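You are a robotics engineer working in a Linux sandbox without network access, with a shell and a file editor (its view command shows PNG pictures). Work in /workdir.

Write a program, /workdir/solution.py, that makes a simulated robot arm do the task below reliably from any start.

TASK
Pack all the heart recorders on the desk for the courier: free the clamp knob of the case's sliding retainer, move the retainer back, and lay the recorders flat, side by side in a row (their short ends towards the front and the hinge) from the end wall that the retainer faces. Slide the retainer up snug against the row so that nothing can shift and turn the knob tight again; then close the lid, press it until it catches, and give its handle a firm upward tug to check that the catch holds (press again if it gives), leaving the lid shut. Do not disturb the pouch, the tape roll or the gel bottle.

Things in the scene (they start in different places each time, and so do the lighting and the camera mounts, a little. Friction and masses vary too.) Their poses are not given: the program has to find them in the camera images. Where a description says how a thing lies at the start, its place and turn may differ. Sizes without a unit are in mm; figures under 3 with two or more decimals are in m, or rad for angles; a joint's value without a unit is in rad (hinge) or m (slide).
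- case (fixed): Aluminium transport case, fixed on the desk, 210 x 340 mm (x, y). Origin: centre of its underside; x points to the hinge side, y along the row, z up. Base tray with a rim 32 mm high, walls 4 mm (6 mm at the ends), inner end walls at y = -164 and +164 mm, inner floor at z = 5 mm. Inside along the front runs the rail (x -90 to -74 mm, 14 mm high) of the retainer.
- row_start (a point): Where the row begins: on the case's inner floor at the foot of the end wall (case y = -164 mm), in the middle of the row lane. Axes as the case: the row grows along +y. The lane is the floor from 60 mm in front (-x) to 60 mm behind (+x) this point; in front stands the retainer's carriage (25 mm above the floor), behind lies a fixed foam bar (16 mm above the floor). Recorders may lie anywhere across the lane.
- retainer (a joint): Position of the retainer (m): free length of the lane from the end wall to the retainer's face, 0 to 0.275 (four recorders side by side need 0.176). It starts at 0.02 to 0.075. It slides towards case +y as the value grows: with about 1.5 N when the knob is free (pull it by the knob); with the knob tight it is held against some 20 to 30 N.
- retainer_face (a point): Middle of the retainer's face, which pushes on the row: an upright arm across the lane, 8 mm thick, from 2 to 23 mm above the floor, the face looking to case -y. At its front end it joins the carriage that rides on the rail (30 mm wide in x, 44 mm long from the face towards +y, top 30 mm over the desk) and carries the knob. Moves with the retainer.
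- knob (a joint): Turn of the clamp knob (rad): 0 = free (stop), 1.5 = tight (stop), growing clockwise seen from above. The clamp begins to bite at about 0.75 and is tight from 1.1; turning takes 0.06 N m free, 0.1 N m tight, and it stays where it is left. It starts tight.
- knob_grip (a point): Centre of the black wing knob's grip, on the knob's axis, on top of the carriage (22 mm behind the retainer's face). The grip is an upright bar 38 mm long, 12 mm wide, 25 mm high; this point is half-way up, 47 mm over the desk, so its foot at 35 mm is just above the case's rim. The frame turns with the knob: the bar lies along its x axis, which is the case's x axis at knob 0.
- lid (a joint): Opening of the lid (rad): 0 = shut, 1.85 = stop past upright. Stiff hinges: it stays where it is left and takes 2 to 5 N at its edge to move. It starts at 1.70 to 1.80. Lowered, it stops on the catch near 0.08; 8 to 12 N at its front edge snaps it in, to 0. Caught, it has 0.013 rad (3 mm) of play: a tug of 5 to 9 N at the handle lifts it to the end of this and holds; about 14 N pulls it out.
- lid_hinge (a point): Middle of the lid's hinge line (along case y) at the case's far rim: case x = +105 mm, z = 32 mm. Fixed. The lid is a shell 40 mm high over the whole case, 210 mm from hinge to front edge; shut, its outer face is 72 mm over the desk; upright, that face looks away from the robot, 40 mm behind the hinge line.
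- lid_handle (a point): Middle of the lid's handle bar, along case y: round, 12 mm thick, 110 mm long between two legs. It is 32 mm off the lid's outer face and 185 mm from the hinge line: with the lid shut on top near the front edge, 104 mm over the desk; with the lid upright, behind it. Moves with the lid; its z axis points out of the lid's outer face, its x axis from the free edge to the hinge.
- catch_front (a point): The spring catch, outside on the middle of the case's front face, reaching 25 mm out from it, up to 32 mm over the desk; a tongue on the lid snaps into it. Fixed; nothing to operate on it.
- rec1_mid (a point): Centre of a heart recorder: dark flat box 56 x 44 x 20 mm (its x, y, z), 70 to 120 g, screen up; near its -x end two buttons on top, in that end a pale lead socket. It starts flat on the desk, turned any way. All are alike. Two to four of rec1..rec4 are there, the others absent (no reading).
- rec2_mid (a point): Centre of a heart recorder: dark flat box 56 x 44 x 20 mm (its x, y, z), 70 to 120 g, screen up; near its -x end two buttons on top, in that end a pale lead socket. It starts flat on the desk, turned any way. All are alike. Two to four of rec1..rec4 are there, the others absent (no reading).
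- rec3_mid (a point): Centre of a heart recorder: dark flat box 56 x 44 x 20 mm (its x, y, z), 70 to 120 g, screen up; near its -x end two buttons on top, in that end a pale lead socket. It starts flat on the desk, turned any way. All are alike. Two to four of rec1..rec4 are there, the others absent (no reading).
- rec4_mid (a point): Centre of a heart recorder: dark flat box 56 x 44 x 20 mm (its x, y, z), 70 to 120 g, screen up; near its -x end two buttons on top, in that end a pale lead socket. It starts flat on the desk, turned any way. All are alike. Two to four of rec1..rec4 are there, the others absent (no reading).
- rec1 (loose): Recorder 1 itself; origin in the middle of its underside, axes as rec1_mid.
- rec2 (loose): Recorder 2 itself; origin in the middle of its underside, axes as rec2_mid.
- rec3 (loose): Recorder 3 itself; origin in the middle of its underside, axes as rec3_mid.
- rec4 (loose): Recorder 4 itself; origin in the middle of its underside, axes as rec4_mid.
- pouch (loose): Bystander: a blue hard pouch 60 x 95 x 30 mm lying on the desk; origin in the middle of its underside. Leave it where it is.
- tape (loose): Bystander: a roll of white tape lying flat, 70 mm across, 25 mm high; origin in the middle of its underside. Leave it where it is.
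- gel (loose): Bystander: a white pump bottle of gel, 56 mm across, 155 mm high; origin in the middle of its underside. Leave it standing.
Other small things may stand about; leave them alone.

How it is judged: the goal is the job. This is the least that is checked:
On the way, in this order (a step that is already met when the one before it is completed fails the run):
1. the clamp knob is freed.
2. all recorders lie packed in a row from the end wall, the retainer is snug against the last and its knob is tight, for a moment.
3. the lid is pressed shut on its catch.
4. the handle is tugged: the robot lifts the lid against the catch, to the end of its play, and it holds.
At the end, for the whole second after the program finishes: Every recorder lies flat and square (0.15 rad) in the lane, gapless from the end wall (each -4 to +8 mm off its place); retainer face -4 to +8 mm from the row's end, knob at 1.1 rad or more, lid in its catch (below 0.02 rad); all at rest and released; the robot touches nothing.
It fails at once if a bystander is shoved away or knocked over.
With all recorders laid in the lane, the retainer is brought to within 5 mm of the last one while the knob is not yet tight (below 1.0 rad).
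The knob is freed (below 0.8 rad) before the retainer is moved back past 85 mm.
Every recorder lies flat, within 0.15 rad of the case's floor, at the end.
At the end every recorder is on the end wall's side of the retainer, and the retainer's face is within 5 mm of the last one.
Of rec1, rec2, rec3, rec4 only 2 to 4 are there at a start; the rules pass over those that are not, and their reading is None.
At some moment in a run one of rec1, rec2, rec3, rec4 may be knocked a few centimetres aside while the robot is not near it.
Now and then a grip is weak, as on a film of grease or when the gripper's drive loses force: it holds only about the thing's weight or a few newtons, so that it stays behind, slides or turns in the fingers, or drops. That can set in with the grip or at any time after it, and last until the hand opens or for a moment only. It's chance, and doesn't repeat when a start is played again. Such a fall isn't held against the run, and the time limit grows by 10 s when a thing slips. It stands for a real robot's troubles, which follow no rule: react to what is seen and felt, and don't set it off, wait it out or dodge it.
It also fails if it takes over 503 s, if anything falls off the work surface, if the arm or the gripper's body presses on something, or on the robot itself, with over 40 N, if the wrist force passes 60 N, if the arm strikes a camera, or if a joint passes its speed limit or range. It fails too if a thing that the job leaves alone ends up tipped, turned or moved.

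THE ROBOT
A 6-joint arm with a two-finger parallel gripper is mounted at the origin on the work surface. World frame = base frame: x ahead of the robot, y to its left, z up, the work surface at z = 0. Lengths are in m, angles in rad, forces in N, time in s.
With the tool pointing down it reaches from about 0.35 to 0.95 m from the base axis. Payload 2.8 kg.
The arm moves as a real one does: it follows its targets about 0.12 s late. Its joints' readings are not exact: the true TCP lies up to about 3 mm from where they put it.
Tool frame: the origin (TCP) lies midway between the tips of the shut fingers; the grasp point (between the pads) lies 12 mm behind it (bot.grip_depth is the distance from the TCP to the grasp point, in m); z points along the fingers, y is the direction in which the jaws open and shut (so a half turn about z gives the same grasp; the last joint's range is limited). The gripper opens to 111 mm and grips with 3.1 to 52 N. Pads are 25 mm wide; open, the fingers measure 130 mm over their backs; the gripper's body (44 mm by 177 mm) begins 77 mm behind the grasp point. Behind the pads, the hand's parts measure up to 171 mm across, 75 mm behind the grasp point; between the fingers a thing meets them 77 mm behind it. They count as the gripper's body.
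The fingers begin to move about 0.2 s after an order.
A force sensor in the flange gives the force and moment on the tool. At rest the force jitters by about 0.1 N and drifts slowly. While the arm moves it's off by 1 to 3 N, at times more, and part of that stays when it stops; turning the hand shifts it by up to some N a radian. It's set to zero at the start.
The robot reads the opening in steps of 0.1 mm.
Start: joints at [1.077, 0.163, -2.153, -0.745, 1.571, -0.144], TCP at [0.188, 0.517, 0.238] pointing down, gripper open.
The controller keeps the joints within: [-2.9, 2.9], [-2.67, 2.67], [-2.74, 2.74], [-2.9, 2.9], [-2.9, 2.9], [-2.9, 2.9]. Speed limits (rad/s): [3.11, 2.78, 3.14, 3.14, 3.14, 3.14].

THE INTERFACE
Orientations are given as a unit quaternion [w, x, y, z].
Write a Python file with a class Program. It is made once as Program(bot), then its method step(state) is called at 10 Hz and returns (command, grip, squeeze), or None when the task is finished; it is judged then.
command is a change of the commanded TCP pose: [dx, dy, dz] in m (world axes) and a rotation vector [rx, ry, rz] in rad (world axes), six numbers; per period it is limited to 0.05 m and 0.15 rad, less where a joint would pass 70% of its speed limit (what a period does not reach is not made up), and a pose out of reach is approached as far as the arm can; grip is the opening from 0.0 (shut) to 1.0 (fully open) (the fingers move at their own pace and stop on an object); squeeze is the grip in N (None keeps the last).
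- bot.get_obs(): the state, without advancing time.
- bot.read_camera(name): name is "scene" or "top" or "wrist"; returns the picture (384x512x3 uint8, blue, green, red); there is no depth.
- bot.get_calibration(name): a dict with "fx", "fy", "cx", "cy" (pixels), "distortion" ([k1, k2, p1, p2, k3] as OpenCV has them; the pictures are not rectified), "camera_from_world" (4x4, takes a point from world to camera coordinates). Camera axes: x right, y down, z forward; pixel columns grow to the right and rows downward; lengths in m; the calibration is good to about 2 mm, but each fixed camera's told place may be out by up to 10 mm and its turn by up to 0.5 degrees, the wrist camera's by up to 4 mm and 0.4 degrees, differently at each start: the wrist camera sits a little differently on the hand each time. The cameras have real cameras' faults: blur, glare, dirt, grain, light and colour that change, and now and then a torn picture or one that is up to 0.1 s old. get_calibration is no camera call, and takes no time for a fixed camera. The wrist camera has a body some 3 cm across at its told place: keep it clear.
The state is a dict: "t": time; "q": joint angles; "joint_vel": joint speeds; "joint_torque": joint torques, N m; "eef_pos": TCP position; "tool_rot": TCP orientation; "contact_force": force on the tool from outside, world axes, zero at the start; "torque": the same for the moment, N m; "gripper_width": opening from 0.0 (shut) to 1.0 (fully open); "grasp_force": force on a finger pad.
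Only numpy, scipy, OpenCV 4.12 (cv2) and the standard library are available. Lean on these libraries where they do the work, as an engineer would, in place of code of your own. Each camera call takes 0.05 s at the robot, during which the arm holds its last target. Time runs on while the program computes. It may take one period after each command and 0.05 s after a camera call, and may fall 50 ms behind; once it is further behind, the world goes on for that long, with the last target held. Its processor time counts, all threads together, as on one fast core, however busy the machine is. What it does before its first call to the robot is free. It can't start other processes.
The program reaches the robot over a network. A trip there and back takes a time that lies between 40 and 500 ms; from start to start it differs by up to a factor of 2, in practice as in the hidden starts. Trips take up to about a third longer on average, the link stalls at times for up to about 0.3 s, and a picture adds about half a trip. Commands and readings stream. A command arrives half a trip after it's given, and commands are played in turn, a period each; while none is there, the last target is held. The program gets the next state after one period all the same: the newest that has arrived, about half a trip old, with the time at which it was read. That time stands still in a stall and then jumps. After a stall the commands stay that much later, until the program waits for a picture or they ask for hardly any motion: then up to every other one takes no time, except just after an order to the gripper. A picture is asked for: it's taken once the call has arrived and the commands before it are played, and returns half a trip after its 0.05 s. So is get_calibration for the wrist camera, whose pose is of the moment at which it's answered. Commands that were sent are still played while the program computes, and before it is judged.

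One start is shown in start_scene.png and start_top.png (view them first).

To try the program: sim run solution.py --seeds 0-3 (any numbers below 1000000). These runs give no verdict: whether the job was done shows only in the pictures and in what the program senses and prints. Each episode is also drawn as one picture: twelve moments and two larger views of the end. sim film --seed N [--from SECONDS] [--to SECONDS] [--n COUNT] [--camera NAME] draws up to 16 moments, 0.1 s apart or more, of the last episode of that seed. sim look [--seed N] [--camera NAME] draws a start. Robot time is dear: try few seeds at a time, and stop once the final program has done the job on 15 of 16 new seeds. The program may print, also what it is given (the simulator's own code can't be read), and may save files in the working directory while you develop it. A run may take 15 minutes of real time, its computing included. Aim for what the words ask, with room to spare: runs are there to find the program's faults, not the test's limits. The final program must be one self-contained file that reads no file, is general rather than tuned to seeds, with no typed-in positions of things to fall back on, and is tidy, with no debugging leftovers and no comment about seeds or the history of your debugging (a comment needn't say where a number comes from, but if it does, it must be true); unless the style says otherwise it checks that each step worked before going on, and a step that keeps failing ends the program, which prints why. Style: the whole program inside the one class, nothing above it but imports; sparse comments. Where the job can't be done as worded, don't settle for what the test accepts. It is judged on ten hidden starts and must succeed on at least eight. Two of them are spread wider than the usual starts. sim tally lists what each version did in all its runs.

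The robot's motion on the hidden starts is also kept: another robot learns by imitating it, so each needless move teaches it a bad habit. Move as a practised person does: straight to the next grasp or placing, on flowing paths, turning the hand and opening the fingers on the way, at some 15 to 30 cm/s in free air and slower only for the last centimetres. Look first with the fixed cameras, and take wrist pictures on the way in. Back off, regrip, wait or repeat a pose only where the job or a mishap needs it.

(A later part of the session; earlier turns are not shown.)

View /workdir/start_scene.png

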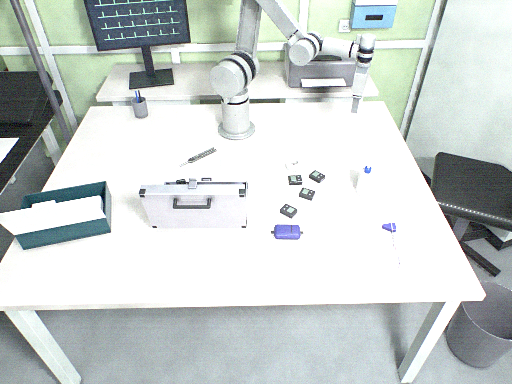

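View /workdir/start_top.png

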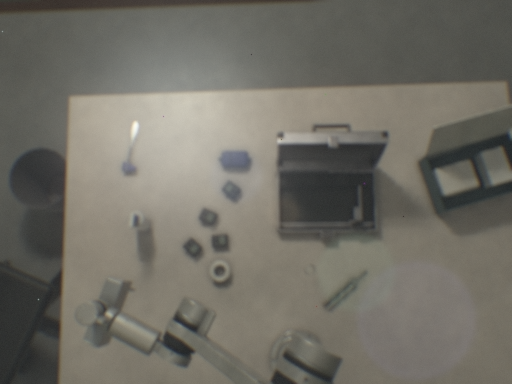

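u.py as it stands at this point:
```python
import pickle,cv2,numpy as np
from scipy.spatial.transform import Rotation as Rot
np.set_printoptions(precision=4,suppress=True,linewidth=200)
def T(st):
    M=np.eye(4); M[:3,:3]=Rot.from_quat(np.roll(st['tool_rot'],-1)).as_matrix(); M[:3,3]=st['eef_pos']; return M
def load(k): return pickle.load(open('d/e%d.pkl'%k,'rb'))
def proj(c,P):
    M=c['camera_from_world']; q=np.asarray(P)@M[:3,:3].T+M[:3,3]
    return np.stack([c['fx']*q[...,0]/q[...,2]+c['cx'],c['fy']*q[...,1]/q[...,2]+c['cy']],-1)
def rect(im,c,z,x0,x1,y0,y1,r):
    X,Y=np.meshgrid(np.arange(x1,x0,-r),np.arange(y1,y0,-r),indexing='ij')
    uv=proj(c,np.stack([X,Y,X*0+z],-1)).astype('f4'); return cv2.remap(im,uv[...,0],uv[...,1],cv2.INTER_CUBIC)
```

```bash
cd /workdir; cat > solution.py <<'E'
from collections import deque
from types import SimpleNamespace

import cv2
import numpy as np
from scipy.optimize import least_squares
from scipy.spatial.transform import Rotation


class Program:
    """Packs the heart recorders, clamps them with the retainer, shuts the lid and tugs its handle.

    A hand pose is (x, y, z, yaw, tilt); a flat pose is (x, y, yaw). The steps are generators of hand poses.
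    """

    PERIOD = 0.1
    FULL_OPENING = 0.111
    TRIES = 4
    CELL = 0.004
    HALF = np.array([0.028, 0.022, 0.010])
    # In the case's frame.
    WALL = -0.164
    FLOOR = 0.005
    LANE = -0.007
    RAIL = -0.082
    LID_FACE = 0.072
    KNOB_BEHIND = 0.022
    KNOB_WIDTH = 0.012
    FREE, TIGHT = 0.2, 1.42
    TIP_HEIGHT = 0.006
    CARRY = 0.07
    GAP = 0.0035

    def __init__(self, bot):
        self.bot = bot
        self.state = self.pose = None
        self.opening, self.squeeze = self.FULL_OPENING, 10.0
        self.tare = np.zeros(3)
        self.loose, self.row, self.phantoms = [], [], []
        self.holding = False
        self.job = self.run()

    def step(self, state):
        self.state = state
        if self.pose is None:
            self.pose = self.measured_pose(state)
        try:
            goal = np.array(next(self.job), float)
        except StopIteration:
            print("Done: recorders packed and clamped, lid caught and tugged.")
            return None
        except RuntimeError as reason:
            print("Stopped:", reason)
            return None
        turn = (self.attitude(goal) * self.attitude(self.pose).inv()).as_rotvec()
        command = np.r_[goal[:3] - self.pose[:3], turn]
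        self.pose = goal
        return command, self.opening / self.FULL_OPENING, self.squeeze

    # ---- The job ----

    def run(self):
        self.survey()
        yield from self.free_retainer()
        for _ in range(2 * self.TRIES):
            yield from self.load_recorders()
            yield from self.inspect()
            if not self.loose and (yield from self.clamp_row()):
                break
        else:
            raise RuntimeError("the recorders could not be brought into a clamped row")
        yield from self.shut_lid()

    def survey(self):
        top, scene = self.fixed_view("top"), self.fixed_view("scene")
        asked = self.bot.get_obs()["t"]
        self.lens = self.bot.get_calibration("wrist")
        self.lag = round((self.bot.get_obs()["t"] - asked) / self.PERIOD) + 3
        self.mount = self.lens["camera_from_world"] @ self.tool_frame(self.bot.get_obs())
        wrist = self.calibrate_mount()
        self.case = self.rough_case(top)
        self.case_from_top = self.case.copy()
        self.retainer = self.find_retainer(top, np.arange(0.01, 0.09, 0.002), 0.005)
        self.knob = 1.3
        self.find_bystanders(top, scene, wrist)
        self.loose = self.scan_desk(top, scene)
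        self.count = len(self.loose)
        if not self.loose:
            raise RuntimeError("no recorder is to be seen on the desk")

    def free_retainer(self):
        yield from self.view_knob()
        yield from self.pull_retainer(min(0.27, self.count * (0.044 + self.GAP) + 0.05))

    def load_recorders(self):
        for _ in range(4 * self.TRIES):
            if not self.loose:
                return
            if self.free_slot(self.HALF[1]) is None:
                yield from self.make_room()
            # Strays in the case go first, then whatever is easiest to reach.
            target = min(self.loose, key=lambda r: (not self.in_case(r.pose), self.choose_grasp(r).cost,
                                                    np.linalg.norm(r.pose[:2] - self.case[:2])))
            grasp = yield from self.pick(target)
            if grasp:
                yield from self.lay(grasp)
        raise RuntimeError("the recorders keep getting away")

    def pick(self, target):
        grasp = self.choose_grasp(target)
        for _ in range(self.TRIES):
            hover = np.r_[grasp.pose[:2], grasp.pose[2] + self.CARRY, grasp.pose[3:]]
            yield from self.travel(hover, grasp.opening)
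            seen = yield from self.look_for(target)
            if seen is None:
                return self.give_up_on(target)
            target, grasp = seen, self.choose_grasp(seen)
            if np.linalg.norm(grasp.pose[:2] - hover[:2]) < 0.03 and abs(grasp.pose[3] - hover[3]) < 0.5:
                break
        self.opening = grasp.opening
        above = grasp.pose + [0, 0, 0.044, 0, 0]
        if grasp.clearance > 0.001 and not target.perched:
            yield from self.glide([above, grasp.pose], landing=True)
        else:
            yield from self.glide([above, grasp.pose + [0, 0, 0.026, 0, 0]], landing=True)
            yield from self.feel_down(grasp.pose[2], 4)
        yield from self.grip(14)
        if abs(self.width() - grasp.width) > 0.005:
            yield from self.release(grasp.opening)
            return None
        self.loose = [r for r in self.loose if r is not target]
        self.holding = True
        return grasp

    def give_up_on(self, target):
        """Drop a target the wrist camera cannot find; the inspection looks for it again."""
        self.loose = [r for r in self.loose if r is not target]
        if target.rough and len(self.loose) + len(self.row) < self.count:
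            self.phantoms.append(target.pose[:2])

    def lay(self, grasp):
        yaw = -np.pi / 2 if grasp.lengthwise else 0.0
        reach = self.HALF[1] if grasp.lengthwise else grasp.opening / 2 + 0.010
        slot = self.free_slot(reach) or self.WALL + self.retainer - reach
        height = self.FLOOR + self.TIP_HEIGHT
        dropped = lambda: self.width() < grasp.width - 0.008
        # Stopping a little short keeps the slot and its neighbour in view.
        yield from self.travel(self.at(self.LANE, slot + 0.035, self.CARRY - 0.006, yaw), stop=dropped)
        lost_at = self.state["eef_pos"]
        if not dropped():
            view = yield from self.look()
        if dropped():
            yield from self.find_dropped(lost_at, grasp.opening)
            return
        held = self.find_held(view, grasp)
        self.update_row(view, held, slot + 0.02)
        reach = max(reach, held.extent[0 if grasp.lengthwise else 1])
        slot = self.free_slot(reach)
        if slot is None:
            yield from self.put_back(grasp)
            return
        yaw -= held.yaw
        offset = self.place([0, 0, yaw], held.centre[:2] * [1, -1])
        height = max(height, self.FLOOR + held.centre[2] + held.extent[2]) + 0.0008
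        goal = self.at(self.LANE - offset[0], slot - offset[1], height, yaw)
        yield from self.glide([goal + [0, 0, 0.036, 0, 0], goal], landing=True)
        self.row.append(self.recorder(self.at(self.LANE, slot, 0, 0)[[0, 1, 3]]))
        yield from self.release(grasp.opening)

    def put_back(self, grasp):
        yield from self.travel(grasp.pose + [0, 0, self.CARRY, 0, 0])
        yield from self.glide([grasp.pose + [0, 0, 0.002, 0, 0]], landing=True)
        yield from self.release(grasp.opening)
        self.loose.append(grasp.target)
        yield from self.make_room()

    def find_dropped(self, where, opening):
        print("A recorder slipped out of the fingers.")
        self.holding = False
        self.opening = opening
        yield from self.travel(np.r_[where[:2], 0.13, self.pose[3:]])
        view = yield from self.look()
        self.note(self.find_recorders(view, where, 0.2))

    def inspect(self):
        """From above the knob: is every recorder square in the lane, and none left on the desk?"""
        view = yield from self.view_knob()
        for _ in range(2):
            seen = [r for r in self.find_recorders(view, self.case, 0.18) if self.in_case(r.pose)]
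            if len(seen) >= len(self.row):
                break
            view = yield from self.look()
        self.row = []
        self.note(seen)
        if len(seen) < 4:
            self.loose += self.scan_desk(self.fixed_view("top"), self.fixed_view("scene"))
        if not self.loose and len(self.row) < self.count - len(self.phantoms):
            raise RuntimeError("a recorder is missing or does not lie screen up")

    def make_room(self):
        yield from self.view_knob()
        yield from self.take_knob()
        yield from self.push_row()
        yield from self.pull_retainer(0.27)
        yield from self.inspect()

    # ---- The retainer ----

    def knob_pose(self, retainer, turn, z=0.041):
        return self.at(self.RAIL, self.WALL + retainer + self.KNOB_BEHIND, z, -turn)

    def view_knob(self):
        yield from self.travel(self.knob_pose(self.retainer, self.knob, 0.1), 0.038)
        for _ in range(self.TRIES):
            view = yield from self.look()
            if self.refine_case(view) and self.refine_retainer(view):
                return view
        raise RuntimeError("the wrist camera cannot make out the case and its retainer")

    def take_knob(self):
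        if self.pose[2] > 0.06:
            yield from self.glide([self.knob_pose(self.retainer, self.knob, 0.08),
                                   self.knob_pose(self.retainer, self.knob)], landing=True)
        if self.opening > 0:
            yield from self.grip(9)
        return (yield from self.centre_on_knob())

    def centre_on_knob(self):
        """Jaws held apart by a sideways load mean the hand is off the knob's axis: give way to the load."""
        jaws = self.attitude(self.pose).apply([0, 1, 0])
        excess, load = self.width() - self.KNOB_WIDTH, self.force() @ jaws
        if 0.002 < excess < 0.016 and abs(load) > self.squeeze:
            yield from self.glide([self.pose + np.r_[jaws * np.sign(load) * excess / 2, 0, 0]])
            yield from self.wait(self.lag)
        return abs(self.width() - self.KNOB_WIDTH) < 0.003

    def turn_knob(self, turn):
        """The bar has turned with the hand if the pads still lie flat on it."""
        yield from self.glide([np.r_[self.pose[:3], self.case[2] - turn, 0]])
        self.knob = turn

    def recover_knob(self):
        print("The knob did not follow the hand; taking it again.")
        yield from self.release(0.05)
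        self.knob = (self.FREE + self.TIGHT) / 2
        yield from self.travel(np.r_[self.pose[:2], 0.1, self.case[2] - self.knob, 0])
        self.refine_retainer((yield from self.look()))

    def slide(self, position, speed):
        """Slide along the rail and learn from the jaws where the retainer is."""
        x = self.relative(self.case, self.pose[:2])[0]
        goal = self.at(x, self.WALL + position + self.KNOB_BEHIND, self.pose[2], -self.knob)
        way = np.sign(position - self.retainer)
        yield from self.glide([goal], speed, stop=lambda: self.width() > self.KNOB_WIDTH + 0.016)
        yield from self.wait(self.lag)
        hand = self.relative(self.case, self.state["eef_pos"])[1] - self.WALL - self.KNOB_BEHIND
        self.retainer = hand - way * (self.width() - self.KNOB_WIDTH) / 2

    def loosen(self):
        if not (yield from self.take_knob()):
            return False
        if self.knob > self.FREE:
            yield from self.turn_knob(self.FREE)
            yield from self.wait(self.lag - 2)
            return (yield from self.centre_on_knob())
        return True

    def pull_retainer(self, position):
        for _ in range(self.TRIES):
            if (yield from self.loosen()):
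                yield from self.slide(position, 0.12)
                if abs(self.retainer - position) < 0.005 and self.width() > 0.009:
                    yield from self.release(0.03)
                    return
            yield from self.recover_knob()
        raise RuntimeError("the retainer cannot be freed and moved back")

    def push_row(self):
        """The jaws give at twice their squeeze, so aiming a little past the row's end presses it home gently."""
        end = len(self.row) * 2 * self.HALF[1]
        yield from self.slide(end - 0.0035, 0.05)
        return abs(self.retainer - end) < 0.004 and self.force() @ self.place([0, 0, self.case[2]], [0, 1, 0]) > 7

    def clamp_row(self):
        for _ in range(self.TRIES):
            if (yield from self.loosen()):
                if not (yield from self.push_row()):
                    print("The retainer did not come snug against the row.")
                    yield from self.release(0.05)
                    yield from self.view_knob()
                    yield from self.pull_retainer(min(0.27, self.retainer + 0.02))
                    return False
                x = self.relative(self.case, self.pose[:2])[0]
                y = self.WALL + self.retainer + self.KNOB_BEHIND - 0.001
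                yield from self.glide([self.at(x, y, self.pose[2], -0.45), self.at(x, y, self.pose[2], -self.TIGHT)])
                self.knob = self.TIGHT
                yield from self.wait(self.lag)
                if (yield from self.centre_on_knob()):
                    yield from self.release(0.028)
                    return True
            yield from self.recover_knob()
        raise RuntimeError("the knob cannot be turned tight")

    # ---- The lid ----

    def handle_pose(self, angle, depth):
        """The handle's bar lies between the fingers, at this depth behind their tips."""
        tilt = -0.12 * np.clip(angle / 1.75, 0, 1)
        x, _, z = self.on_lid(angle, 0.185, 0.072)
        return self.at(x + depth * np.sin(tilt), 0, z - depth * np.cos(tilt), -np.pi / 2, tilt)

    def shut_lid(self):
        yield from self.travel(self.handle_pose(1.75, -0.075), 0.025)
        angle = yield from self.find_lid(np.arange(1.55, 1.9, 0.004))
        for _ in range(self.TRIES + 1):
            yield from self.swing_lid(angle)
            caught = (yield from self.press_lid()) and (yield from self.tug_handle())
            yield from self.release(0.036)
            yield from self.glide([np.r_[self.pose[:2], 0.15, self.pose[3:]]])
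            angle = yield from self.find_lid(np.arange(-0.05, 0.45, 0.004))
            if caught and angle < 0.05:
                return
            print("The catch was not seen to hold; pressing again.")
        raise RuntimeError("the lid does not stay in its catch")

    def swing_lid(self, start):
        """The bar rides loosely between the fingers; near the end their tips come down on the lid."""
        self.opening = 0.025
        end = 0.024
        if start < 0.3:
            yield from self.glide([self.handle_pose(start, -0.03), self.handle_pose(max(start, end), 0.02)], landing=True)
        else:
            yield from self.glide([self.handle_pose(start, -0.045), self.handle_pose(start, 0.016)], landing=True)
        self.opening = 0.022
        depth = lambda angle: np.interp(angle, [0.2, 0.7], [0.032, 0.016])
        arc = [self.handle_pose(a, depth(a)) for a in np.linspace(max(start, end), end, 40)[1:]]
        self.tare = np.array(self.state["contact_force"])
        yield from self.glide(arc if start > 0.1 else arc[-1:], 0.18, landing=True)

    def press_lid(self):
        yield from self.wait(self.lag - 2)
        yield from self.feel_down(self.LID_FACE - 0.007, 9, self.LID_FACE + 0.004)
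        return abs(self.state["eef_pos"][2] - self.LID_FACE) < 0.005

    def tug_handle(self):
        """Pull with a measured moment about the hinge: firm, yet short of what opens the catch."""
        pull, arm = 8.0, np.array([0.072, 0, 0.185])
        shut = self.handle_pose(0, 0.025)
        yield from self.glide([shut])
        yield from self.grip(6.5)
        if abs(self.width() - 0.012) > 0.005:
            return False
        arm = self.place([0, 0, self.case[2]], arm)
        tangent = arm / np.linalg.norm(arm)
        lifted = lambda: self.state["eef_pos"][2] - shut[2]
        pulled = lambda: -self.force() @ arm / 0.185 > pull - 1
        yield from self.lean(-(pull + 1.5) * tangent, np.eye(3), 7000, lambda: pulled() or lifted() > 0.009)
        yield from self.wait(4)
        held = pulled() and lifted() < 0.009
        if held:
            yield from self.glide([shut])
        return held

    # ---- Motion ----

    @staticmethod
    def attitude(pose):
        return Rotation.from_euler("ZX", [pose[3], np.pi + pose[4]])

    @staticmethod
    def tool_frame(state):
        frame = np.eye(4)
        frame[:3, :3] = Rotation.from_quat(np.roll(state["tool_rot"], -1)).as_matrix()
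        frame[:3, 3] = state["eef_pos"]
        return frame

    def measured_pose(self, state):
        frame = self.tool_frame(state)
        return np.r_[frame[:3, 3], np.arctan2(frame[1, 0], frame[0, 0]), np.arctan2(-frame[2, 1], -frame[2, 2])]

    def at(self, x, y, z, yaw, tilt=0.0):
        """Hand pose given in the case's frame."""
        return np.r_[self.place(self.case, [x, y, z]), self.case[2] + yaw, tilt]

    def width(self):
        return self.bot.get_obs()["gripper_width"] * self.FULL_OPENING

    def force(self):
        return self.state["contact_force"] - self.tare

    def wait(self, periods):
        for _ in range(periods):
            yield self.pose

    def grip(self, squeeze):
        """Shut the fingers; the last readings before they touch are the force sensor's zero."""
        self.opening, self.squeeze = 0.0, squeeze
        free, widths = deque([self.state["contact_force"]], 2), deque(maxlen=2)
        before, stamp = self.width(), self.state["t"]
        for period in range(25):
            yield self.pose
            if self.state["t"] == stamp:
                continue
            stamp = self.state["t"]
            widths.append(self.width())
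            if self.state["grasp_force"] < 0.2 and widths[-1] > before - 0.003:
                free.append(self.state["contact_force"])
            elif period > 3 and np.ptp(widths) < 0.0005:
                break
        self.tare = np.mean(free, 0)

    def release(self, opening):
        self.opening, self.holding = opening, False
        yield from self.wait(4)

    @staticmethod
    def rounded(points):
        """A dense path through the points with its corners rounded off."""
        u = np.linspace(0, 1, 16)[:, None]
        path = [points[:1]]
        for before, corner, after in zip(points, points[1:], points[2:]):
            a, b = (corner + (p - corner) * min(0.5, 0.1 / max(np.linalg.norm((p - corner)[:3]), 1e-6))
                    for p in (before, after))
            path.append((1 - u) ** 2 * a + 2 * u * (1 - u) * corner + u ** 2 * b)
        path = np.vstack(path + [points[-1:]])
        length = np.r_[0, np.cumsum(np.linalg.norm(np.diff(path, axis=0) * [1, 1, 1, 0.2, 0.2], axis=1) + 1e-9)]
        along = np.linspace(0, length[-1], max(8, int(length[-1] / 0.003)))
        return np.column_stack([np.interp(along, length, c) for c in path.T]), along

    def glide(self, waypoints, speed=0.27, landing=False, stop=None, opening=None):
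        path, along = self.rounded(np.array([self.pose, *waypoints]))
        ds, accel = along[1], 0.55
        bend = np.linalg.norm(np.diff(path[:, :3], 2, axis=0), axis=1) / ds ** 2
        limit = np.r_[0, np.minimum(speed, np.sqrt(0.8 / (bend + 1e-6))), 0]
        if landing:
            limit = np.minimum(limit, 0.025 + 3 * (along[-1] - along))
        pace = np.sqrt((limit ** 2 + 2 * accel * np.abs(along[:, None] - along)).min(1))
        time = np.r_[0, np.cumsum(2 * ds / (pace[1:] + pace[:-1]))]
        ticks = np.linspace(0, time[-1], int(time[-1] / self.PERIOD) + 2)[1:]
        start = self.pose
        for tick in ticks:
            pose = np.array([np.interp(tick, time, c) for c in path.T])
            if stop and stop():
                # Brake along the path.
                pose = (pose + self.pose) / 2
                yield pose
                return
            if opening and (pose[2] > start[2] + 0.025 or pose[2] > 0.07):
                self.opening = opening
            yield pose

    def travel(self, goal, opening=None, stop=None):
        """Lift clear, then take the shortest of a few routes that keeps the hand off everything."""
        start = self.pose
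        rise = max(start[2] + 0.044, self.CARRY) if start[2] < 0.055 else start[2]
        lead = [np.r_[start[:2], rise, start[3:]]] if rise > start[2] else []
        first, level = np.r_[start[:2], rise], max(rise, goal[2])
        gate = self.place(self.case, [-0.03, 0.25, (rise + goal[2]) / 2])
        middle = (first + goal[:3]) / 2
        routes = [[], [gate], [np.r_[middle[:2], level + 0.05]], [np.r_[gate[:2], level + 0.06]],
                  [np.r_[middle[:2], level + 0.11]], [self.place(self.case, [0.0, 0.0, level + 0.015])],
                  [np.r_[first[:2], 0.2], np.r_[gate[:2], 0.2]], [np.r_[gate[:2], 0.2], np.r_[goal[:2], 0.2]],
                  [np.r_[first[:2], 0.3], np.r_[goal[:2], 0.3]]]
        width = max(self.width(), opening or 0)
        solids = self.obstacles()
        ends = self.clearance(np.array([np.r_[first, start[3:]], goal]), width, solids)
        needed = min(0.015, ends - 0.003)
        lengths = [np.cumsum(np.linalg.norm(np.diff([first, *via, goal[:3]], axis=0), axis=1) + 1e-6) for via in routes]
        best, best_clearance = None, -np.inf
        for via, run in sorted(zip(routes, lengths), key=lambda route: route[1][-1]):
            points = [np.r_[p, start[3:] + (goal[3:] - start[3:]) * s / run[-1]] for p, s in zip(via, run)] + [goal]
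            path, _ = self.rounded(np.array([np.r_[first, start[3:]], *points]))
            clearance = self.clearance(path[::4], width, solids)
            if clearance > best_clearance:
                best, best_clearance = points, clearance
            if clearance >= needed:
                break
        yield from self.glide(lead + best, stop=stop, opening=opening)

    def lean(self, wanted, axes, stiffness, done):
        """Creep towards a contact force, counting the motion that the readings do not show yet."""
        sent, began = [np.zeros(3)], self.state["t"]
        for period in range(120):
            if done():
                return
            stale = max(0, period - round((self.state["t"] - began) / self.PERIOD))
            unseen = np.sum(sent[-(self.lag + stale):], 0)
            move = 0.5 * axes @ ((self.force() - wanted) / stiffness - unseen)
            sent.append(move * min(1, 0.0008 / (np.linalg.norm(move) + 1e-9)))
            yield self.pose + np.r_[sent[-1], 0, 0]

    def feel_down(self, lowest, force, highest=np.inf):
        """Go down until something pushes back, no higher than highest, or until lowest is reached."""
        if highest == np.inf:
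            yield from self.wait(self.lag)
            self.tare = np.array(self.state["contact_force"])
        touched = lambda: self.force()[2] > force and self.state["eef_pos"][2] < highest
        yield from self.lean([0, 0, 27], np.diag([0, 0, 1]), 19000, lambda: touched() or self.pose[2] < lowest)

    # ---- Planning ----

    def recorder(self, pose, rough=False, lift=0.0, perched=False):
        return SimpleNamespace(pose=np.array(pose, float), rough=rough, lift=lift, perched=perched)

    def in_case(self, pose):
        return self.in_box(self.relative(self.case, pose[:2]), [0.105, 0.17])

    def support(self, pose):
        return self.FLOOR if self.in_case(pose) else 0.0

    def obstacles(self, but=None):
        """Upright rounded boxes: (flat pose, half sizes, rounding, height)."""
        face = self.WALL + self.retainer
        parts = [(-0.105, -0.074, -0.17, 0.17, 0.032), (0.053, 0.105, -0.17, 0.17, 0.021),
                 (-0.105, 0.105, -0.17, -0.164, 0.032), (-0.105, 0.105, 0.164, 0.17, 0.032),
                 (-0.13, -0.105, -0.025, 0.025, 0.032), (0.105, 0.2, -0.17, 0.17, 0.255),
                 (-0.067, 0.053, face, face + 0.008, 0.028), (-0.067, -0.021, face, face + 0.026, 0.028),
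                 (-0.101, -0.063, face, face + 0.044, 0.06)]
        solids = [(self.at((x0 + x1) / 2, (y0 + y1) / 2, 0, 0)[[0, 1, 3]], [(x1 - x0) / 2, (y1 - y0) / 2], 0, height)
                  for x0, x1, y0, y1, height in parts]
        solids += [(r.pose + self.top_error() * r.rough, self.HALF[:2], 0, self.support(r.pose) + r.lift + 0.02)
                   for r in self.loose + self.row if r is not but]
        return solids + [(self.pouch + self.top_error(), [0.022, 0.04], 0.011, 0.03),
                         (self.tape + self.top_error(), [0, 0], 0.038, 0.025), (self.gel, [0, 0], 0.048, 0.155)]

    def top_error(self):
        return (self.case - self.case_from_top) * [1, 1, 0]

    def distance(self, points, solids):
        nearest = np.inf
        for pose, half, rounding, height in solids:
            beyond = np.abs(self.relative(pose, points[..., :2])) - half
            side = np.linalg.norm(np.maximum(beyond, 0), axis=-1) + np.minimum(beyond.max(-1), 0) - rounding
            nearest = min(nearest, np.maximum(side, points[..., 2] - height).min())
        return nearest

    def clearance(self, poses, width, solids):
        """Least distance between the solids and the hand (fingers, body, camera and load) at these poses."""
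        half = width / 2
        hand = [(x, side * (half + y), z) for side in (-1, 1) for x in (-0.0125, 0, 0.0125)
                for y, z in ((0, 0), (0.005, 0), (0.0095, 0), (0.0105, 0.03), (0.012, 0.06), (0.03, 0.075))]
        hand += [(x, y, 0.087) for x in (-0.022, 0.022) for y in np.linspace(-0.089, 0.089, 7)]
        hand += [(0.085, y, 0.145) for y in (-0.02, 0.02)]
        if self.holding:
            hand += [(x, y, -self.TIP_HEIGHT) for x in (-0.028, 0, 0.028) for y in (-0.028, 0, 0.028)]
        return self.distance(np.array([self.place(p[[0, 1, 3]], hand) + [0, 0, p[2]] for p in poses]), solids)

    def choose_grasp(self, target):
        """By the short ends, so that it can be laid against its neighbour; across only if those are blocked."""
        x, y, yaw = target.pose + self.top_error() * target.rough
        base = self.support(target.pose) + self.TIP_HEIGHT
        solids = self.obstacles(but=target)
        nearby = np.linalg.norm(self.pose[:2] - [x, y]) < 0.05
        options = []
        for quarter in range(4):
            lengthwise = quarter % 2 == 1
            width = 2 * self.HALF[0 if lengthwise else 1]
            heading = (yaw + quarter * np.pi / 2 + np.pi) % (2 * np.pi) - np.pi
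            if abs(np.arctan2(y, x) - 0.15 - heading) > 2.65:
                continue
            for spare in (0.013, 0.007):
                for z in base + max(target.lift - 0.004, 0) + np.array([0, 0.005]):
                    pose = np.array([x, y, z, heading, 0])
                    clearance = self.clearance(pose[None], width + spare, solids)
                    cost = (2 * (not lengthwise) + 0.5 * (spare < 0.01) + 100 * (z - base)
                            + 5 * (clearance < 0.002) + 300 * max(0.002 - clearance, 0))
                    turn = abs(heading - (self.pose[3] if nearby else -1.1))
                    options.append(SimpleNamespace(pose=pose, width=width, opening=width + spare, lengthwise=lengthwise,
                                                   clearance=clearance, cost=cost, rank=cost + 0.1 * turn, target=target))
        return min(options, key=lambda option: option.rank)

    def free_slot(self, reach):
        """Case y of the first place in the lane with this much room to either side, or None."""
        edge = self.WALL
        for r in sorted(self.row, key=lambda r: self.relative(self.case, r.pose[:2])[1]):
            y, skew = self.relative(self.case, r.pose[:2])[1], r.pose[2] - self.case[2]
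            extent = np.abs([np.sin(skew), np.cos(skew)]) @ self.HALF[:2]
            if y - extent - edge > 2 * (reach + self.GAP):
                break
            edge = y + extent
        slot = edge + self.GAP + reach
        return slot if slot + reach + self.GAP < self.WALL + self.retainer else None

    def note(self, seen):
        """Sort what the wrist camera saw into the row and the recorders still to be fetched."""
        for r in seen:
            apart = lambda other: np.linalg.norm((other.pose + self.top_error() * other.rough - r.pose)[:2]) > 0.03
            self.loose, self.row = list(filter(apart, self.loose)), list(filter(apart, self.row))
        for r in seen:
            x, y = self.relative(self.case, r.pose[:2])
            packed = (abs(x - self.LANE) < 0.034 and self.WALL < y < self.WALL + self.retainer
                      and abs(np.sin(r.pose[2] - self.case[2])) < 0.17 and not r.perched)
            (self.row if packed else self.loose).append(r)

    # ---- Pictures ----

    @staticmethod
    def place(pose, points):
        """Points of a thing that lies at a flat pose, in the parent frame."""
        points = np.array(points, float)
        c, s = np.cos(pose[2]), np.sin(pose[2])
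        points[..., :2] = points[..., :2] @ [[c, s], [-s, c]] + pose[:2]
        return points

    @staticmethod
    def relative(pose, points):
        points = np.array(points, float)
        c, s = np.cos(pose[2]), np.sin(pose[2])
        points[..., :2] = (points[..., :2] - pose[:2]) @ [[c, -s], [s, c]]
        return points

    @staticmethod
    def in_box(points, half):
        return (np.abs(points[..., :2]) < half).all(-1)

    @staticmethod
    def on_lid(angle, along, out):
        """Case coordinates of a lid point, from its distance along the lid and its height over the lid's rim."""
        c, s = np.cos(angle), np.sin(angle)
        return np.array([0.105 - along * c + out * s, 0, 0.032 + along * s + out * c])

    @staticmethod
    def make_view(image, lens, extrinsic):
        image = image.astype(np.float32)
        return SimpleNamespace(grey=cv2.GaussianBlur(image.mean(2), (0, 0), 0.6), lens=lens, extrinsic=extrinsic,
                               blue=np.log((image[..., 0] + 10) / (image[..., 1] + 10)))

    def fixed_view(self, name):
        lens = self.bot.get_calibration(name)
        return self.make_view(self.bot.read_camera(name), lens, lens["camera_from_world"])

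    def wrist_view(self):
        image = self.bot.read_camera("wrist")
        tool = self.tool_frame(self.bot.get_obs())
        view = self.make_view(image, self.lens, self.mount @ np.linalg.inv(tool))
        view.tool = tool
        return view

    def look(self):
        """A wrist picture of the settled arm, with the hand blanked out."""
        yield from self.wait(2)
        view = self.wrist_view()
        self.state = self.bot.get_obs()
        reached = self.measured_pose(self.state)
        if np.linalg.norm(reached[:3] - self.pose[:3]) > 0.006:
            self.pose = reached
        half = self.width() / 2
        for side in (-1, 1):
            for block in (((-0.001, 0.002), (0.011, 0.002), (-0.001, -0.08), (0.018, -0.07)),
                          ((0, -0.072), (0.034, -0.072), (0, -0.09), (0.034, -0.09))):
                self.blank(view, [(x, side * (half + y), z) for x in (-0.015, 0.015) for y, z in block])
        view.grey[int(self.project(view, np.array([0.019, 0, -0.089]), self.mount)[1]):] = np.nan
        return view

    def blank(self, view, tool_points):
        mask = np.zeros(view.grey.shape, np.uint8)
        cv2.fillConvexPoly(mask, cv2.convexHull(self.project(view, np.array(tool_points), self.mount).astype(np.int32)), 1)
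        view.grey[mask > 0] = np.nan

    @staticmethod
    def project(view, points, extrinsic=None):
        m = view.extrinsic if extrinsic is None else extrinsic
        p = points @ m[:3, :3].T + m[:3, 3]
        p = p[..., :2] / np.maximum(p[..., 2:], 1e-3)
        lens = view.lens
        p = p * (1 + lens["distortion"][0] * (p * p).sum(-1, keepdims=True))
        return p * [lens["fx"], lens["fy"]] + [lens["cx"], lens["cy"]]

    @staticmethod
    def sample(image, pixels):
        return cv2.remap(image, pixels.astype(np.float32), None, cv2.INTER_LINEAR,
                         borderMode=cv2.BORDER_CONSTANT, borderValue=np.nan)

    @staticmethod
    def grid(xs, ys):
        return np.stack(np.meshgrid(xs, ys, [0.0], indexing="ij"), -1)[:, :, 0]

    def flatten(self, view, cells, z, channel="grey"):
        """The picture laid out on a level plane."""
        flat = self.sample(getattr(view, channel), self.project(view, cells + [0, 0, z]))
        return np.nan_to_num(flat, nan=np.nanmedian(flat) if np.isfinite(flat).any() else 0)

    def scan(self, flat, paint, reach, yaws, cell, mask=None):
        """Correlation of a flattened picture with a painted pattern, for each yaw and cell."""
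        n = round(reach / cell)
        fine = (np.arange(4 * n + 2) - 2 * n - 0.5) * cell / 2
        window = self.grid(fine, fine)
        padded = cv2.copyMakeBorder(flat, n, n, n, n, cv2.BORDER_REPLICATE)
        scores = []
        for yaw in yaws:
            points = self.relative([0, 0, yaw], window)
            shrink = lambda f: cv2.resize(f(points).astype(np.float32), (2 * n + 1,) * 2, interpolation=cv2.INTER_AREA)
            pattern = cv2.GaussianBlur(shrink(paint), (0, 0), 0.7 if mask else 1.1)
            scores.append(cv2.matchTemplate(padded, pattern, cv2.TM_CCOEFF_NORMED,
                                            mask=(shrink(mask) > 0.9).astype(np.uint8) if mask else None))
        scores = np.nan_to_num(scores)
        return np.where(scores > 1, 0, scores)

    @staticmethod
    def peaks(score, cells, floor, spacing):
        score = score.copy()
        for _ in range(10):
            index = np.unravel_index(score.argmax(), score.shape)
            if score[index] < floor:
                return
            yield index
            score[np.linalg.norm(cells - cells[index], axis=-1) < spacing] = -1

    # ---- Edge models ----

    @staticmethod
    def outline(segments, spacing):
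        """Points and tangents along edges; an edge has its brighter side on the left, as the camera sees it."""
        rows = []
        for a, b in np.array(segments, float):
            length = np.linalg.norm(b - a)
            n = max(2, round(length / spacing))
            rows += [np.r_[a + (b - a) * (i + 0.5) / n, (b - a) / length] for i in range(n)]
        return np.array(rows)

    @staticmethod
    def stripe(a, b, width, z):
        """Both edges of a bright stripe, or of a dark one if the width is negative."""
        a, b = np.array([*a, z]), np.array([*b, z])
        side = np.cross([0, 0, 1], b - a) / np.linalg.norm(b - a) * width / 2
        return [(a - side, b - side), (b + side, a + side)]

    def patch(self, x, y, length, width, z):
        return (self.stripe((x - length / 2, y), (x + length / 2, y), width, z)
                + self.stripe((x, y - width / 2), (x, y + width / 2), length, z))

    def contrast(self, view, edges, gap, poses):
        """How well the edges show in the picture, from -1 to 1, at each of the flat poses."""
        across = gap * np.cross([0, 0, 1], edges[:, 3:])
        points = np.r_[edges[:, :3] + across, edges[:, :3] - across]
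        scores = np.empty(len(poses))
        for yaw in np.unique(poses[:, 2]):
            same = poses[:, 2] == yaw
            world = self.place([0, 0, yaw], points) + poses[same, None] * [1, 1, 0]
            bright, dark = np.split(self.sample(view.grey, self.project(view, world)), 2, axis=1)
            scores[same] = np.nan_to_num(np.tanh((bright - dark) / (0.1 * (bright + dark) + 2))).mean(1)
        return scores

    def search(self, view, edges, gap, centre, span, step):
        axes = [c + d * np.arange(-round(s / d), round(s / d) + 1) for c, s, d in zip(centre, span, step)]
        poses = np.stack(np.meshgrid(*axes), -1).reshape(-1, 3)
        scores = self.contrast(view, edges, gap, poses)
        return poses[scores.argmax()], scores.max()

    def snap(self, view, pixels, ahead, reach):
        """The dark-to-bright step nearest to each projected edge point."""
        along = ahead - pixels
        normal = np.c_[along[:, 1], -along[:, 0]] / (np.linalg.norm(along, axis=1, keepdims=True) + 1e-9)
        offsets = np.arange(-reach - 1, reach + 1.01, 0.25)
        profile = self.sample(view.grey, pixels[:, None] + offsets[:, None] * normal[:, None])
        seen = np.isfinite(profile).all(1)
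        profile = np.nan_to_num(profile)
        rise, offsets = profile[:, 6:] - profile[:, :-6], offsets[3:-3]
        best = (rise * np.exp(-0.5 * (offsets / reach) ** 2)).argmax(1)
        height = rise[np.arange(len(rise)), best]
        mass = np.maximum(rise - 0.5 * height[:, None], 0) * (np.abs(offsets - offsets[best, None]) < 1.1) + 1e-9
        shift = (mass * offsets).sum(1) / mass.sum(1)
        weight = np.clip(height / (0.06 * profile.mean(1) + 1.5) - 0.2, 0, 1) * seen
        return pixels + shift[:, None] * normal, normal, weight, seen

    def fit(self, view, edges, to_pixels, start, sigma, reaches=(3, 2)):
        """Parameters that lay the edges on the picture's, and the share of the visible edges that agrees."""
        points, ahead = edges[:, :3], edges[:, :3] + 0.001 * edges[:, 3:]
        params = np.array(start, float)
        for reach in reaches:
            found, normal, weight, seen = self.snap(view, to_pixels(params, points), to_pixels(params, ahead), reach)
            misfit = lambda p: ((to_pixels(p, points) - found) * normal).sum(1)
            soft = 0.4 * reach
            cost = lambda p: np.r_[np.tanh(misfit(p) / soft) * soft * weight, 0.7 * (p - start) / sigma]
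            params = least_squares(cost, params, x_scale=sigma, max_nfev=10).x
        agree = (np.abs(misfit(params)) < 1) & (weight > 0.2)
        return params, agree.sum() / max(seen.sum(), 0.4 * len(seen))

    # ---- Finding things ----

    def calibrate_mount(self):
        """Correct the wrist camera's told place by the outline of the open fingers and the hand."""
        segments = [((0.0169, -0.03, -0.089), (0.0169, 0.03, -0.089))]
        for side in (-1, 1):
            pad, back = side * self.FULL_OPENING / 2, side * (self.FULL_OPENING / 2 + 0.009)
            finger = [((0.007, pad, -0.001), (-0.007, pad, -0.001)), ((-0.0115, pad, -0.005), (-0.012, pad, -0.033)),
                      ((0.0125, back, -0.06), (0.0105, back, -0.008))]
            segments += [edge[::-side] for edge in finger]
        for _ in range(self.TRIES):
            view = self.wrist_view()
            shift, agree = self.fit(view, self.outline(segments, 0.003), lambda s, p: self.project(view, p + s, self.mount),
                                    np.zeros(3), np.full(3, 0.002), (6, 3, 2))
            if agree > 0.65:
                self.mount[:3, 3] += self.mount[:3, :3] @ shift
                break
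        return view

    def case_edges(self):
        return (self.stripe((-0.09, 0), (0.09, 0), 2 * self.WALL, 0.032)
                + self.stripe((self.RAIL, -0.15), (self.RAIL, 0.15), 0.016, 0.014)
                + [((-0.101, -0.15, 0.032), (-0.101, 0.15, 0.032))])

    def rough_case(self, top):
        (rim_x, _, rim_z), (bar_x, _, bar_z) = self.on_lid(1.75, 0.21, 0), self.on_lid(1.75, 0.185, 0.072)
        coarse = (self.case_edges()[:2] + self.stripe((bar_x, -0.05), (bar_x, 0.05), -0.012, bar_z)
                  + [((-0.074, -0.08, 0.014), (-0.074, 0.15, 0.014)), ((rim_x, 0.15, rim_z), (rim_x, -0.15, rim_z))])
        pose, score = self.search(top, self.outline(coarse, 0.025), 0.012, [0.55, 0, 0], [0.2, 0.45, 0.48], [0.01, 0.015, 0.08])
        if score < 0.55:
            raise RuntimeError("the open case is not to be seen")
        return self.search(top, self.outline(self.case_edges(), 0.008), 0.005, pose, [0.018, 0.018, 0.09], [0.003, 0.003, 0.015])[0]

    def refine_case(self, view):
        edges = self.outline(self.case_edges(), 0.005)
        start, _ = self.search(view, edges[::2], 0.003, self.case, [0.03, 0.03, 0.075], [0.003, 0.003, 0.015])
        found, agree = self.fit(view, edges, lambda q, p: self.project(view, self.place(q, p) + [0, 0, q[3]]),
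                                np.r_[start, 0], np.array([0.01, 0.01, 0.05, 0.001]), (4, 3, 2))
        if agree > 0.55:
            self.case = found[:3]
        return agree > 0.55

    def retainer_edges(self):
        face = self.WALL
        return self.outline(self.stripe((-0.018, face + 0.004), (0.05, face + 0.004), 0.008, 0.028)
                            + [((-0.064, face, 0.028), (-0.018, face, 0.028))], 0.004)

    def find_retainer(self, view, positions, gap):
        poses = np.array([self.at(0, y, 0, 0)[[0, 1, 3]] for y in positions])
        return positions[self.contrast(view, self.retainer_edges(), gap, poses).argmax()]

    def refine_retainer(self, view):
        start = self.find_retainer(view, np.arange(0.008, 0.28, 0.001), 0.003)
        found, agree = self.fit(view, self.retainer_edges(),
                                lambda y, p: self.project(view, self.place(self.case, p + [0, y[0], 0])), [start], [0.005])
        if agree > 0.55:
            self.retainer = found[0]
        return agree > 0.55

    def find_lid(self, angles):
        bar = self.outline(self.stripe((0, -0.045), (0, 0.045), -0.012, 0), 0.004)
        for _ in range(self.TRIES):
            view = yield from self.look()
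            scores = np.array([self.contrast(view, bar + np.r_[self.on_lid(a, 0.185, 0.072), 0, 0, 0], 0.003, self.case[None])[0]
                               for a in angles])
            found, agree = self.fit(view, bar, lambda a, p: self.project(view, self.place(
                self.case, p + self.on_lid(a[0], 0.185, 0.072))), [angles[scores.argmax()]], [0.1], (4, 3))
            if scores.max() > 0.35:
                return found[0]
        raise RuntimeError("the lid's handle is not to be seen")

    def desk_cells(self):
        return self.grid(np.arange(0.16, 0.92, self.CELL), np.arange(-0.76, 0.76, self.CELL))

    @staticmethod
    def spread(score):
        """Let a score count nearby too, as the fixed cameras disagree by a centimetre or two."""
        return cv2.dilate(score, cv2.getStructuringElement(cv2.MORPH_ELLIPSE, (13, 13)))

    def blue_spots(self, view, cells, z):
        blue = cv2.GaussianBlur(self.flatten(view, cells, z, "blue"), (0, 0), 1.5)
        return cv2.morphologyEx(blue, cv2.MORPH_TOPHAT, cv2.getStructuringElement(cv2.MORPH_ELLIPSE, (13, 13)))

    def ring_score(self, view, cells):
        flat = np.log(self.flatten(view, cells, 0.025) + 10)
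        score = 0
        for angle in np.arange(16) * np.pi / 8:
            hole, ring, outside = (cv2.warpAffine(flat, np.c_[np.eye(2), r / self.CELL * np.array([np.cos(angle), np.sin(angle)])],
                                                  flat.shape[::-1], borderMode=cv2.BORDER_REPLICATE) for r in (0.015, 0.027, 0.039))
            score += np.tanh((ring - hole) / 0.06) + 0.5 * np.tanh((ring - outside) / 0.06) - 0.5 * np.tanh(np.abs(ring - flat))
        return score

    def find_bystanders(self, top, scene, wrist):
        cells = self.desk_cells()
        best = lambda score: np.unravel_index(score.argmax(), score.shape)
        yaws = np.arange(12) * np.pi / 12
        above, aslant = (self.scan(self.flatten(view, cells, 0.025, "blue"), lambda p: self.in_box(p, [0.032, 0.048]),
                                   0.064, yaws, self.CELL) for view in (top, scene))
        index = best(above.max(0) + self.spread(aslant.max(0)))
        self.pouch = np.r_[cells[index][:2], yaws[above[:, *index].argmax()]]
        self.tape = cells[best(self.ring_score(top, cells) + self.spread(self.ring_score(scene, cells)))]
        # The gel bottle is found by its blue collar, at the height where the views meet.
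        aslant, above, close = (self.blue_spots(view, cells, 0.118) for view in (scene, top, wrist))
        away = np.linalg.norm(cells[..., :2] - self.pouch[:2], axis=-1) > 0.09
        self.gel = cells[best(aslant * (self.spread(above) + self.spread(close)) * away)]

    def scan_desk(self, top, scene):
        """Dark, recorder-sized things that both fixed cameras see on the desk."""
        cells = self.desk_cells()
        yaws = np.arange(12) * np.pi / 12
        paint = lambda half: lambda p: 0.3 * self.in_box(p, [0.013, 0.013]) - self.in_box(p, half)
        above = self.scan(self.flatten(top, cells, 0.018), paint([0.028, 0.022]), 0.04, yaws, self.CELL)
        aslant = self.scan(self.flatten(scene, cells, 0.012), paint([0.031, 0.025]), 0.044, yaws, self.CELL)
        first, second = above.max(0), self.spread(aslant.max(0))
        score = np.maximum((first + second) / 2, np.minimum(first - 0.085, second + 0.25))
        score[self.blue_spots(top, cells, 0.02) > 0.12] = 0
        score[self.in_box(self.relative(self.case_from_top, cells) - [0.04, 0, 0], [0.17, 0.18])] = 0
        score[np.abs(np.linalg.norm(cells, axis=-1) - 0.57) > 0.3] = 0
        for known in [self.pouch, self.tape, self.gel, *self.phantoms]:
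            score[np.linalg.norm(cells[..., :2] - known[:2], axis=-1) < 0.025] = 0
        return [self.recorder([*cells[index][:2], yaws[above[:, *index].argmax()]], rough=True)
                for index in self.peaks(score, cells, 0.835, 0.045)][:4]

    def face_edges(self):
        """The screen and the buttons, about the recorder's centre."""
        z = self.HALF[2]
        return self.outline(self.patch(0.0093, 0, 0.022, 0.026, z) + self.patch(-0.0125, 0.009, 0.0064, 0.0064, z)
                            + self.patch(-0.0125, -0.009, 0.0064, 0.0064, z), 0.003)

    def paint_face(self, points):
        buttons = np.hypot(points[..., 0] + 0.0125, np.abs(points[..., 1]) - 0.009) < 0.0036
        return self.in_box(points - [0.0093, 0, 0], [0.011, 0.013]) | buttons

    def find_faces(self, view, centre, reach, z, yaws, floor):
        cell = 0.002
        offsets = np.arange(-reach, reach, cell)
        cells = self.grid(centre[0] + offsets, centre[1] + offsets)
        scores = self.scan(self.flatten(view, cells, z), self.paint_face, 0.03, yaws, cell,
                           lambda p: self.in_box(p, [0.026, 0.02]))
        return [np.r_[cells[index][:2], yaws[scores[:, *index].argmax()]] for index in self.peaks(scores.max(0), cells, floor, 0.03)]

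    def fit_face(self, view, start, sigma):
        """Fit a recorder's centre (x, y, z) and turn (yaw, pitch, roll) to its face."""
        to_pixels = lambda q, p: self.project(view, Rotation.from_euler("ZYX", q[3:]).apply(p) + q[:3])
        return self.fit(view, self.face_edges(), to_pixels, start, np.array(sigma), (3, 2, 2))

    def find_recorders(self, view, centre, reach):
        eye = np.linalg.inv(view.extrinsic)[:3, 3]
        found = []
        for pose in self.find_faces(view, centre, reach, 0.023, np.arange(24) * np.pi / 12, 0.62):
            fits = []
            for lift in (0, 0.012, 0.024):
                z = self.support(pose) + self.HALF[2] + lift
                xy = eye[:2] + (pose[:2] - eye[:2]) * (eye[2] - z - self.HALF[2]) / (eye[2] - 0.023)
                sigma = [0.004, 0.004, 0.006, 0.2, 0.25, 0.25] if lift else [0.004, 0.004, 1e-5, 0.2, 1e-4, 1e-4]
                fits.append(self.fit_face(view, np.r_[xy, z, pose[2], 0, 0], sigma))
                if not lift and fits[0][1] > 0.75 and not self.overlaps(fits[0][0][[0, 1, 3]]):
                    break
            q, agree = max(fits, key=lambda fit: fit[1])
            if agree > 0.65:
                lift = max(q[2] - self.support(q) - self.HALF[2], 0)
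                perched = lift > 0.008 or np.hypot(*q[4:]) > 0.3 or self.overlaps(q[[0, 1, 3]])
                found.append(self.recorder(q[[0, 1, 3]], lift=lift * perched, perched=perched))
        return found

    def overlaps(self, pose):
        """A recorder whose footprint reaches into the case's parts or a bystander must rest on them."""
        footprint = self.place(pose, self.grid(np.linspace(-0.023, 0.023, 12), np.linspace(-0.017, 0.017, 9)))
        solids = self.obstacles()
        return self.distance(footprint, solids[:9] + solids[-3:-1]) < 0

    def look_for(self, target):
        expected = (target.pose + self.top_error() * target.rough)[:2]
        for _ in range(2):
            view = yield from self.look()
            seen = [r for r in self.find_recorders(view, expected, 0.13)]
            off = lambda r: np.linalg.norm(r.pose[:2] - expected)
            self.note(seen)
            near = [r for r in seen if off(r) < 0.08 and any(r is other for other in self.loose)]
            if near:
                self.loose = [r for r in self.loose if r is not target]
                return min(near, key=off)
        return None

    def find_held(self, view, grasp):
        """Where the recorder sits in the tool frame, and how far it extends along the tool's axes."""
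        tool = self.measured_pose(self.state)
        z = tool[2] - self.TIP_HEIGHT + self.HALF[2]
        yaws = tool[3] + np.pi / 2 * grasp.lengthwise + np.array([0, np.pi])
        fits = []
        for pose in self.find_faces(view, tool, 0.03, z + self.HALF[2], yaws, 0.3)[:1]:
            for pitch in (0, -0.4, 0.4):
                tilt, sigma = ([0, pitch], [1e-3, 0.15]) if grasp.lengthwise else ([pitch, 0], [0.15, 1e-3])
                fits.append(self.fit_face(view, np.r_[pose[:2], z, pose[2], tilt], [0.004, 0.004, 0.003, 0.02, *sigma]))
                if fits[0][1] > 0.8:
                    break
        q, agree = max(fits, key=lambda fit: fit[1], default=(None, 0))
        if agree < 0.55:
            extent = self.HALF[[1, 0, 2] if grasp.lengthwise else [0, 1, 2]] + [0.006, 0, 0.008]
            return SimpleNamespace(centre=np.array([0, 0, self.TIP_HEIGHT - self.HALF[2]]), yaw=0.0, extent=extent)
        turn = view.tool[:3, :3].T @ Rotation.from_euler("ZYX", q[3:]).as_matrix()
        return SimpleNamespace(centre=view.tool[:3, :3].T @ (q[:3] - view.tool[:3, 3]), yaw=0.0, extent=np.abs(turn) @ self.HALF)

    def update_row(self, view, held, limit):
        """Look again at the end of the row, past the recorder in the hand."""
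        self.blank(view, held.centre + held.extent * np.array(np.meshgrid(*[(-1, 1)] * 3)).reshape(3, -1).T)
        seen = self.find_recorders(view, self.at(self.LANE, limit - 0.06, 0, 0), 0.09)
        self.note([r for r in seen if self.in_case(r.pose)])
E
cat > dbg.py <<'E'

import pickle as _pk, os as _os
_Base = Program
class Program(_Base):
    def __init__(s, bot):
        s._log=[]; s._pics=[]; s._views=[]; s._tag=''
        class B:
            def __getattr__(_, n): return getattr(bot, n)
            def read_camera(_, n):
                im=bot.read_camera(n); s._pics.append((n,im,bot.get_obs(),s._tag)); return im
        super().__init__(B())
    def say(s,*a):
        with np.printoptions(precision=4,suppress=True,linewidth=200): print('%.1f'%s.bot.get_obs()['t'],*a)
    def stack(s):
        g=s.job; n=[]
        while g is not None and hasattr(g,'gi_code'):
            if g.gi_code.co_name!='w': n.append(g.gi_code.co_name)
            g=g.gi_yieldfrom
        return '/'.join(n[1:])
    def step(s, st):
        try: r=super().step(st)
        except Exception:
            import traceback; print(traceback.format_exc()); r=None
        s._tag=s.stack() if r is not None else 'end'
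        s._log.append((st,s.pose.copy(),s._tag,s.opening))
        if r is None:
            keep={k:v for k,v in s.__dict__.items() if k in('case','mount','lens','retainer','gel','tape','pouch','case_from_top','lag','count')}
            _pk.dump((s._log,s._pics,keep),open('/workdir/d/r_%d.pkl'%_os.getpid(),'wb')); print('ID',_os.getpid())
        return r
    def survey(s):
        super().survey(); s.say('lag',s.lag,'case',s.case,'ret %.3f'%s.retainer,'gel',s.gel[:2],'n',s.count)
    def refine_case(s,v):
        r=super().refine_case(v); s.say('case',r,s.case); return r
    def refine_retainer(s,v):
        o=s.retainer; r=super().refine_retainer(v); s.say('ret',r,'%.4f -> %.4f'%(o,s.retainer)); return r
    def find_recorders(s,v,c,reach):
        r=super().find_recorders(v,c,reach)
        s.say('recs',*[('C' if s.in_case(x.pose) else 'D')+str(np.r_[s.relative(s.case,x.pose[:2]),x.pose[2]-s.case[2]].round(4))+('P%.3f'%x.lift if x.perched else '') for x in r]); return r
    def find_held(s,v,g):
        r=super().find_held(v,g); s.say('held',r.centre,r.extent,'' if g.lengthwise else 'ACROSS','clr %.3f'%g.clearance); return r
    def slide(s,*a):
        yield from super().slide(*a); s.say('slid to %.4f aim %.4f w %.4f'%(s.retainer,a[0],s.width()),s.force())
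    def find_lid(s,a):
        r=yield from super().find_lid(a); s.say('lid %.3f'%r); return r
E
cat > go.sh <<'E'
#!/bin/bash
# usage: go.sh seeds [extra debug file]
cat solution.py dbg.py $2 > dev.py
sim run dev.py --seeds $1 > d/out.txt 2>&1
awk '/^seed [0-9]+:/{s=$2+0} /ID /{print "mv d/r_"$2".pkl d/r"s".pkl"}' d/out.txt | sh
cat d/out.txt
E
chmod +x go.sh
cat > t10.py <<'E'
from u import *
import solution, time, sys
class Bot:
    def __init__(s,o): s.o=o
    def get_obs(s): return s.o['st']
    def read_camera(s,n): return s.o[n][0]
    def get_calibration(s,n): return pickle.loads(pickle.dumps(s.o[n+'_c']))
N=[3,3,2,2,3,3,2,4,3,3,3,4,3,3,2,3,2,3,2,2,3,4,4,2,4,4,4,2,3,2]
for k in range(30):
    o=pickle.load(open('d/s%d.pkl'%k,'rb')); p=solution.Program(Bot(o)); p.state=o['st']; p.pose=p.measured_pose(o['st']); t=time.process_time(); p.survey(); t=time.process_time()-t
    g=p.look(); 
    try:
        while 1: next(g)
    except StopIteration as e: v=e.value
    d=[]
    for r in p.find_recorders(v,[.48,.35],.18):
        m=min(p.loose,key=lambda x:np.linalg.norm((x.pose-r.pose)[:2])); e=r.pose-m.pose; d.append('(%.0f %.0f %.2f%s)'%(e[0]*1e3,e[1]*1e3,(e[2]+1.57)%3.14-1.57,' P'*int(r.perched)))
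    print(k,p.count==N[k],p.case,'%.3f'%p.retainer,p.gel[:2],p.tape[:2],p.pouch,'%.2f'%t,[round(float(p.choose_grasp(r).cost),1) for r in p.loose],*d)
E
python3 t10.py
```

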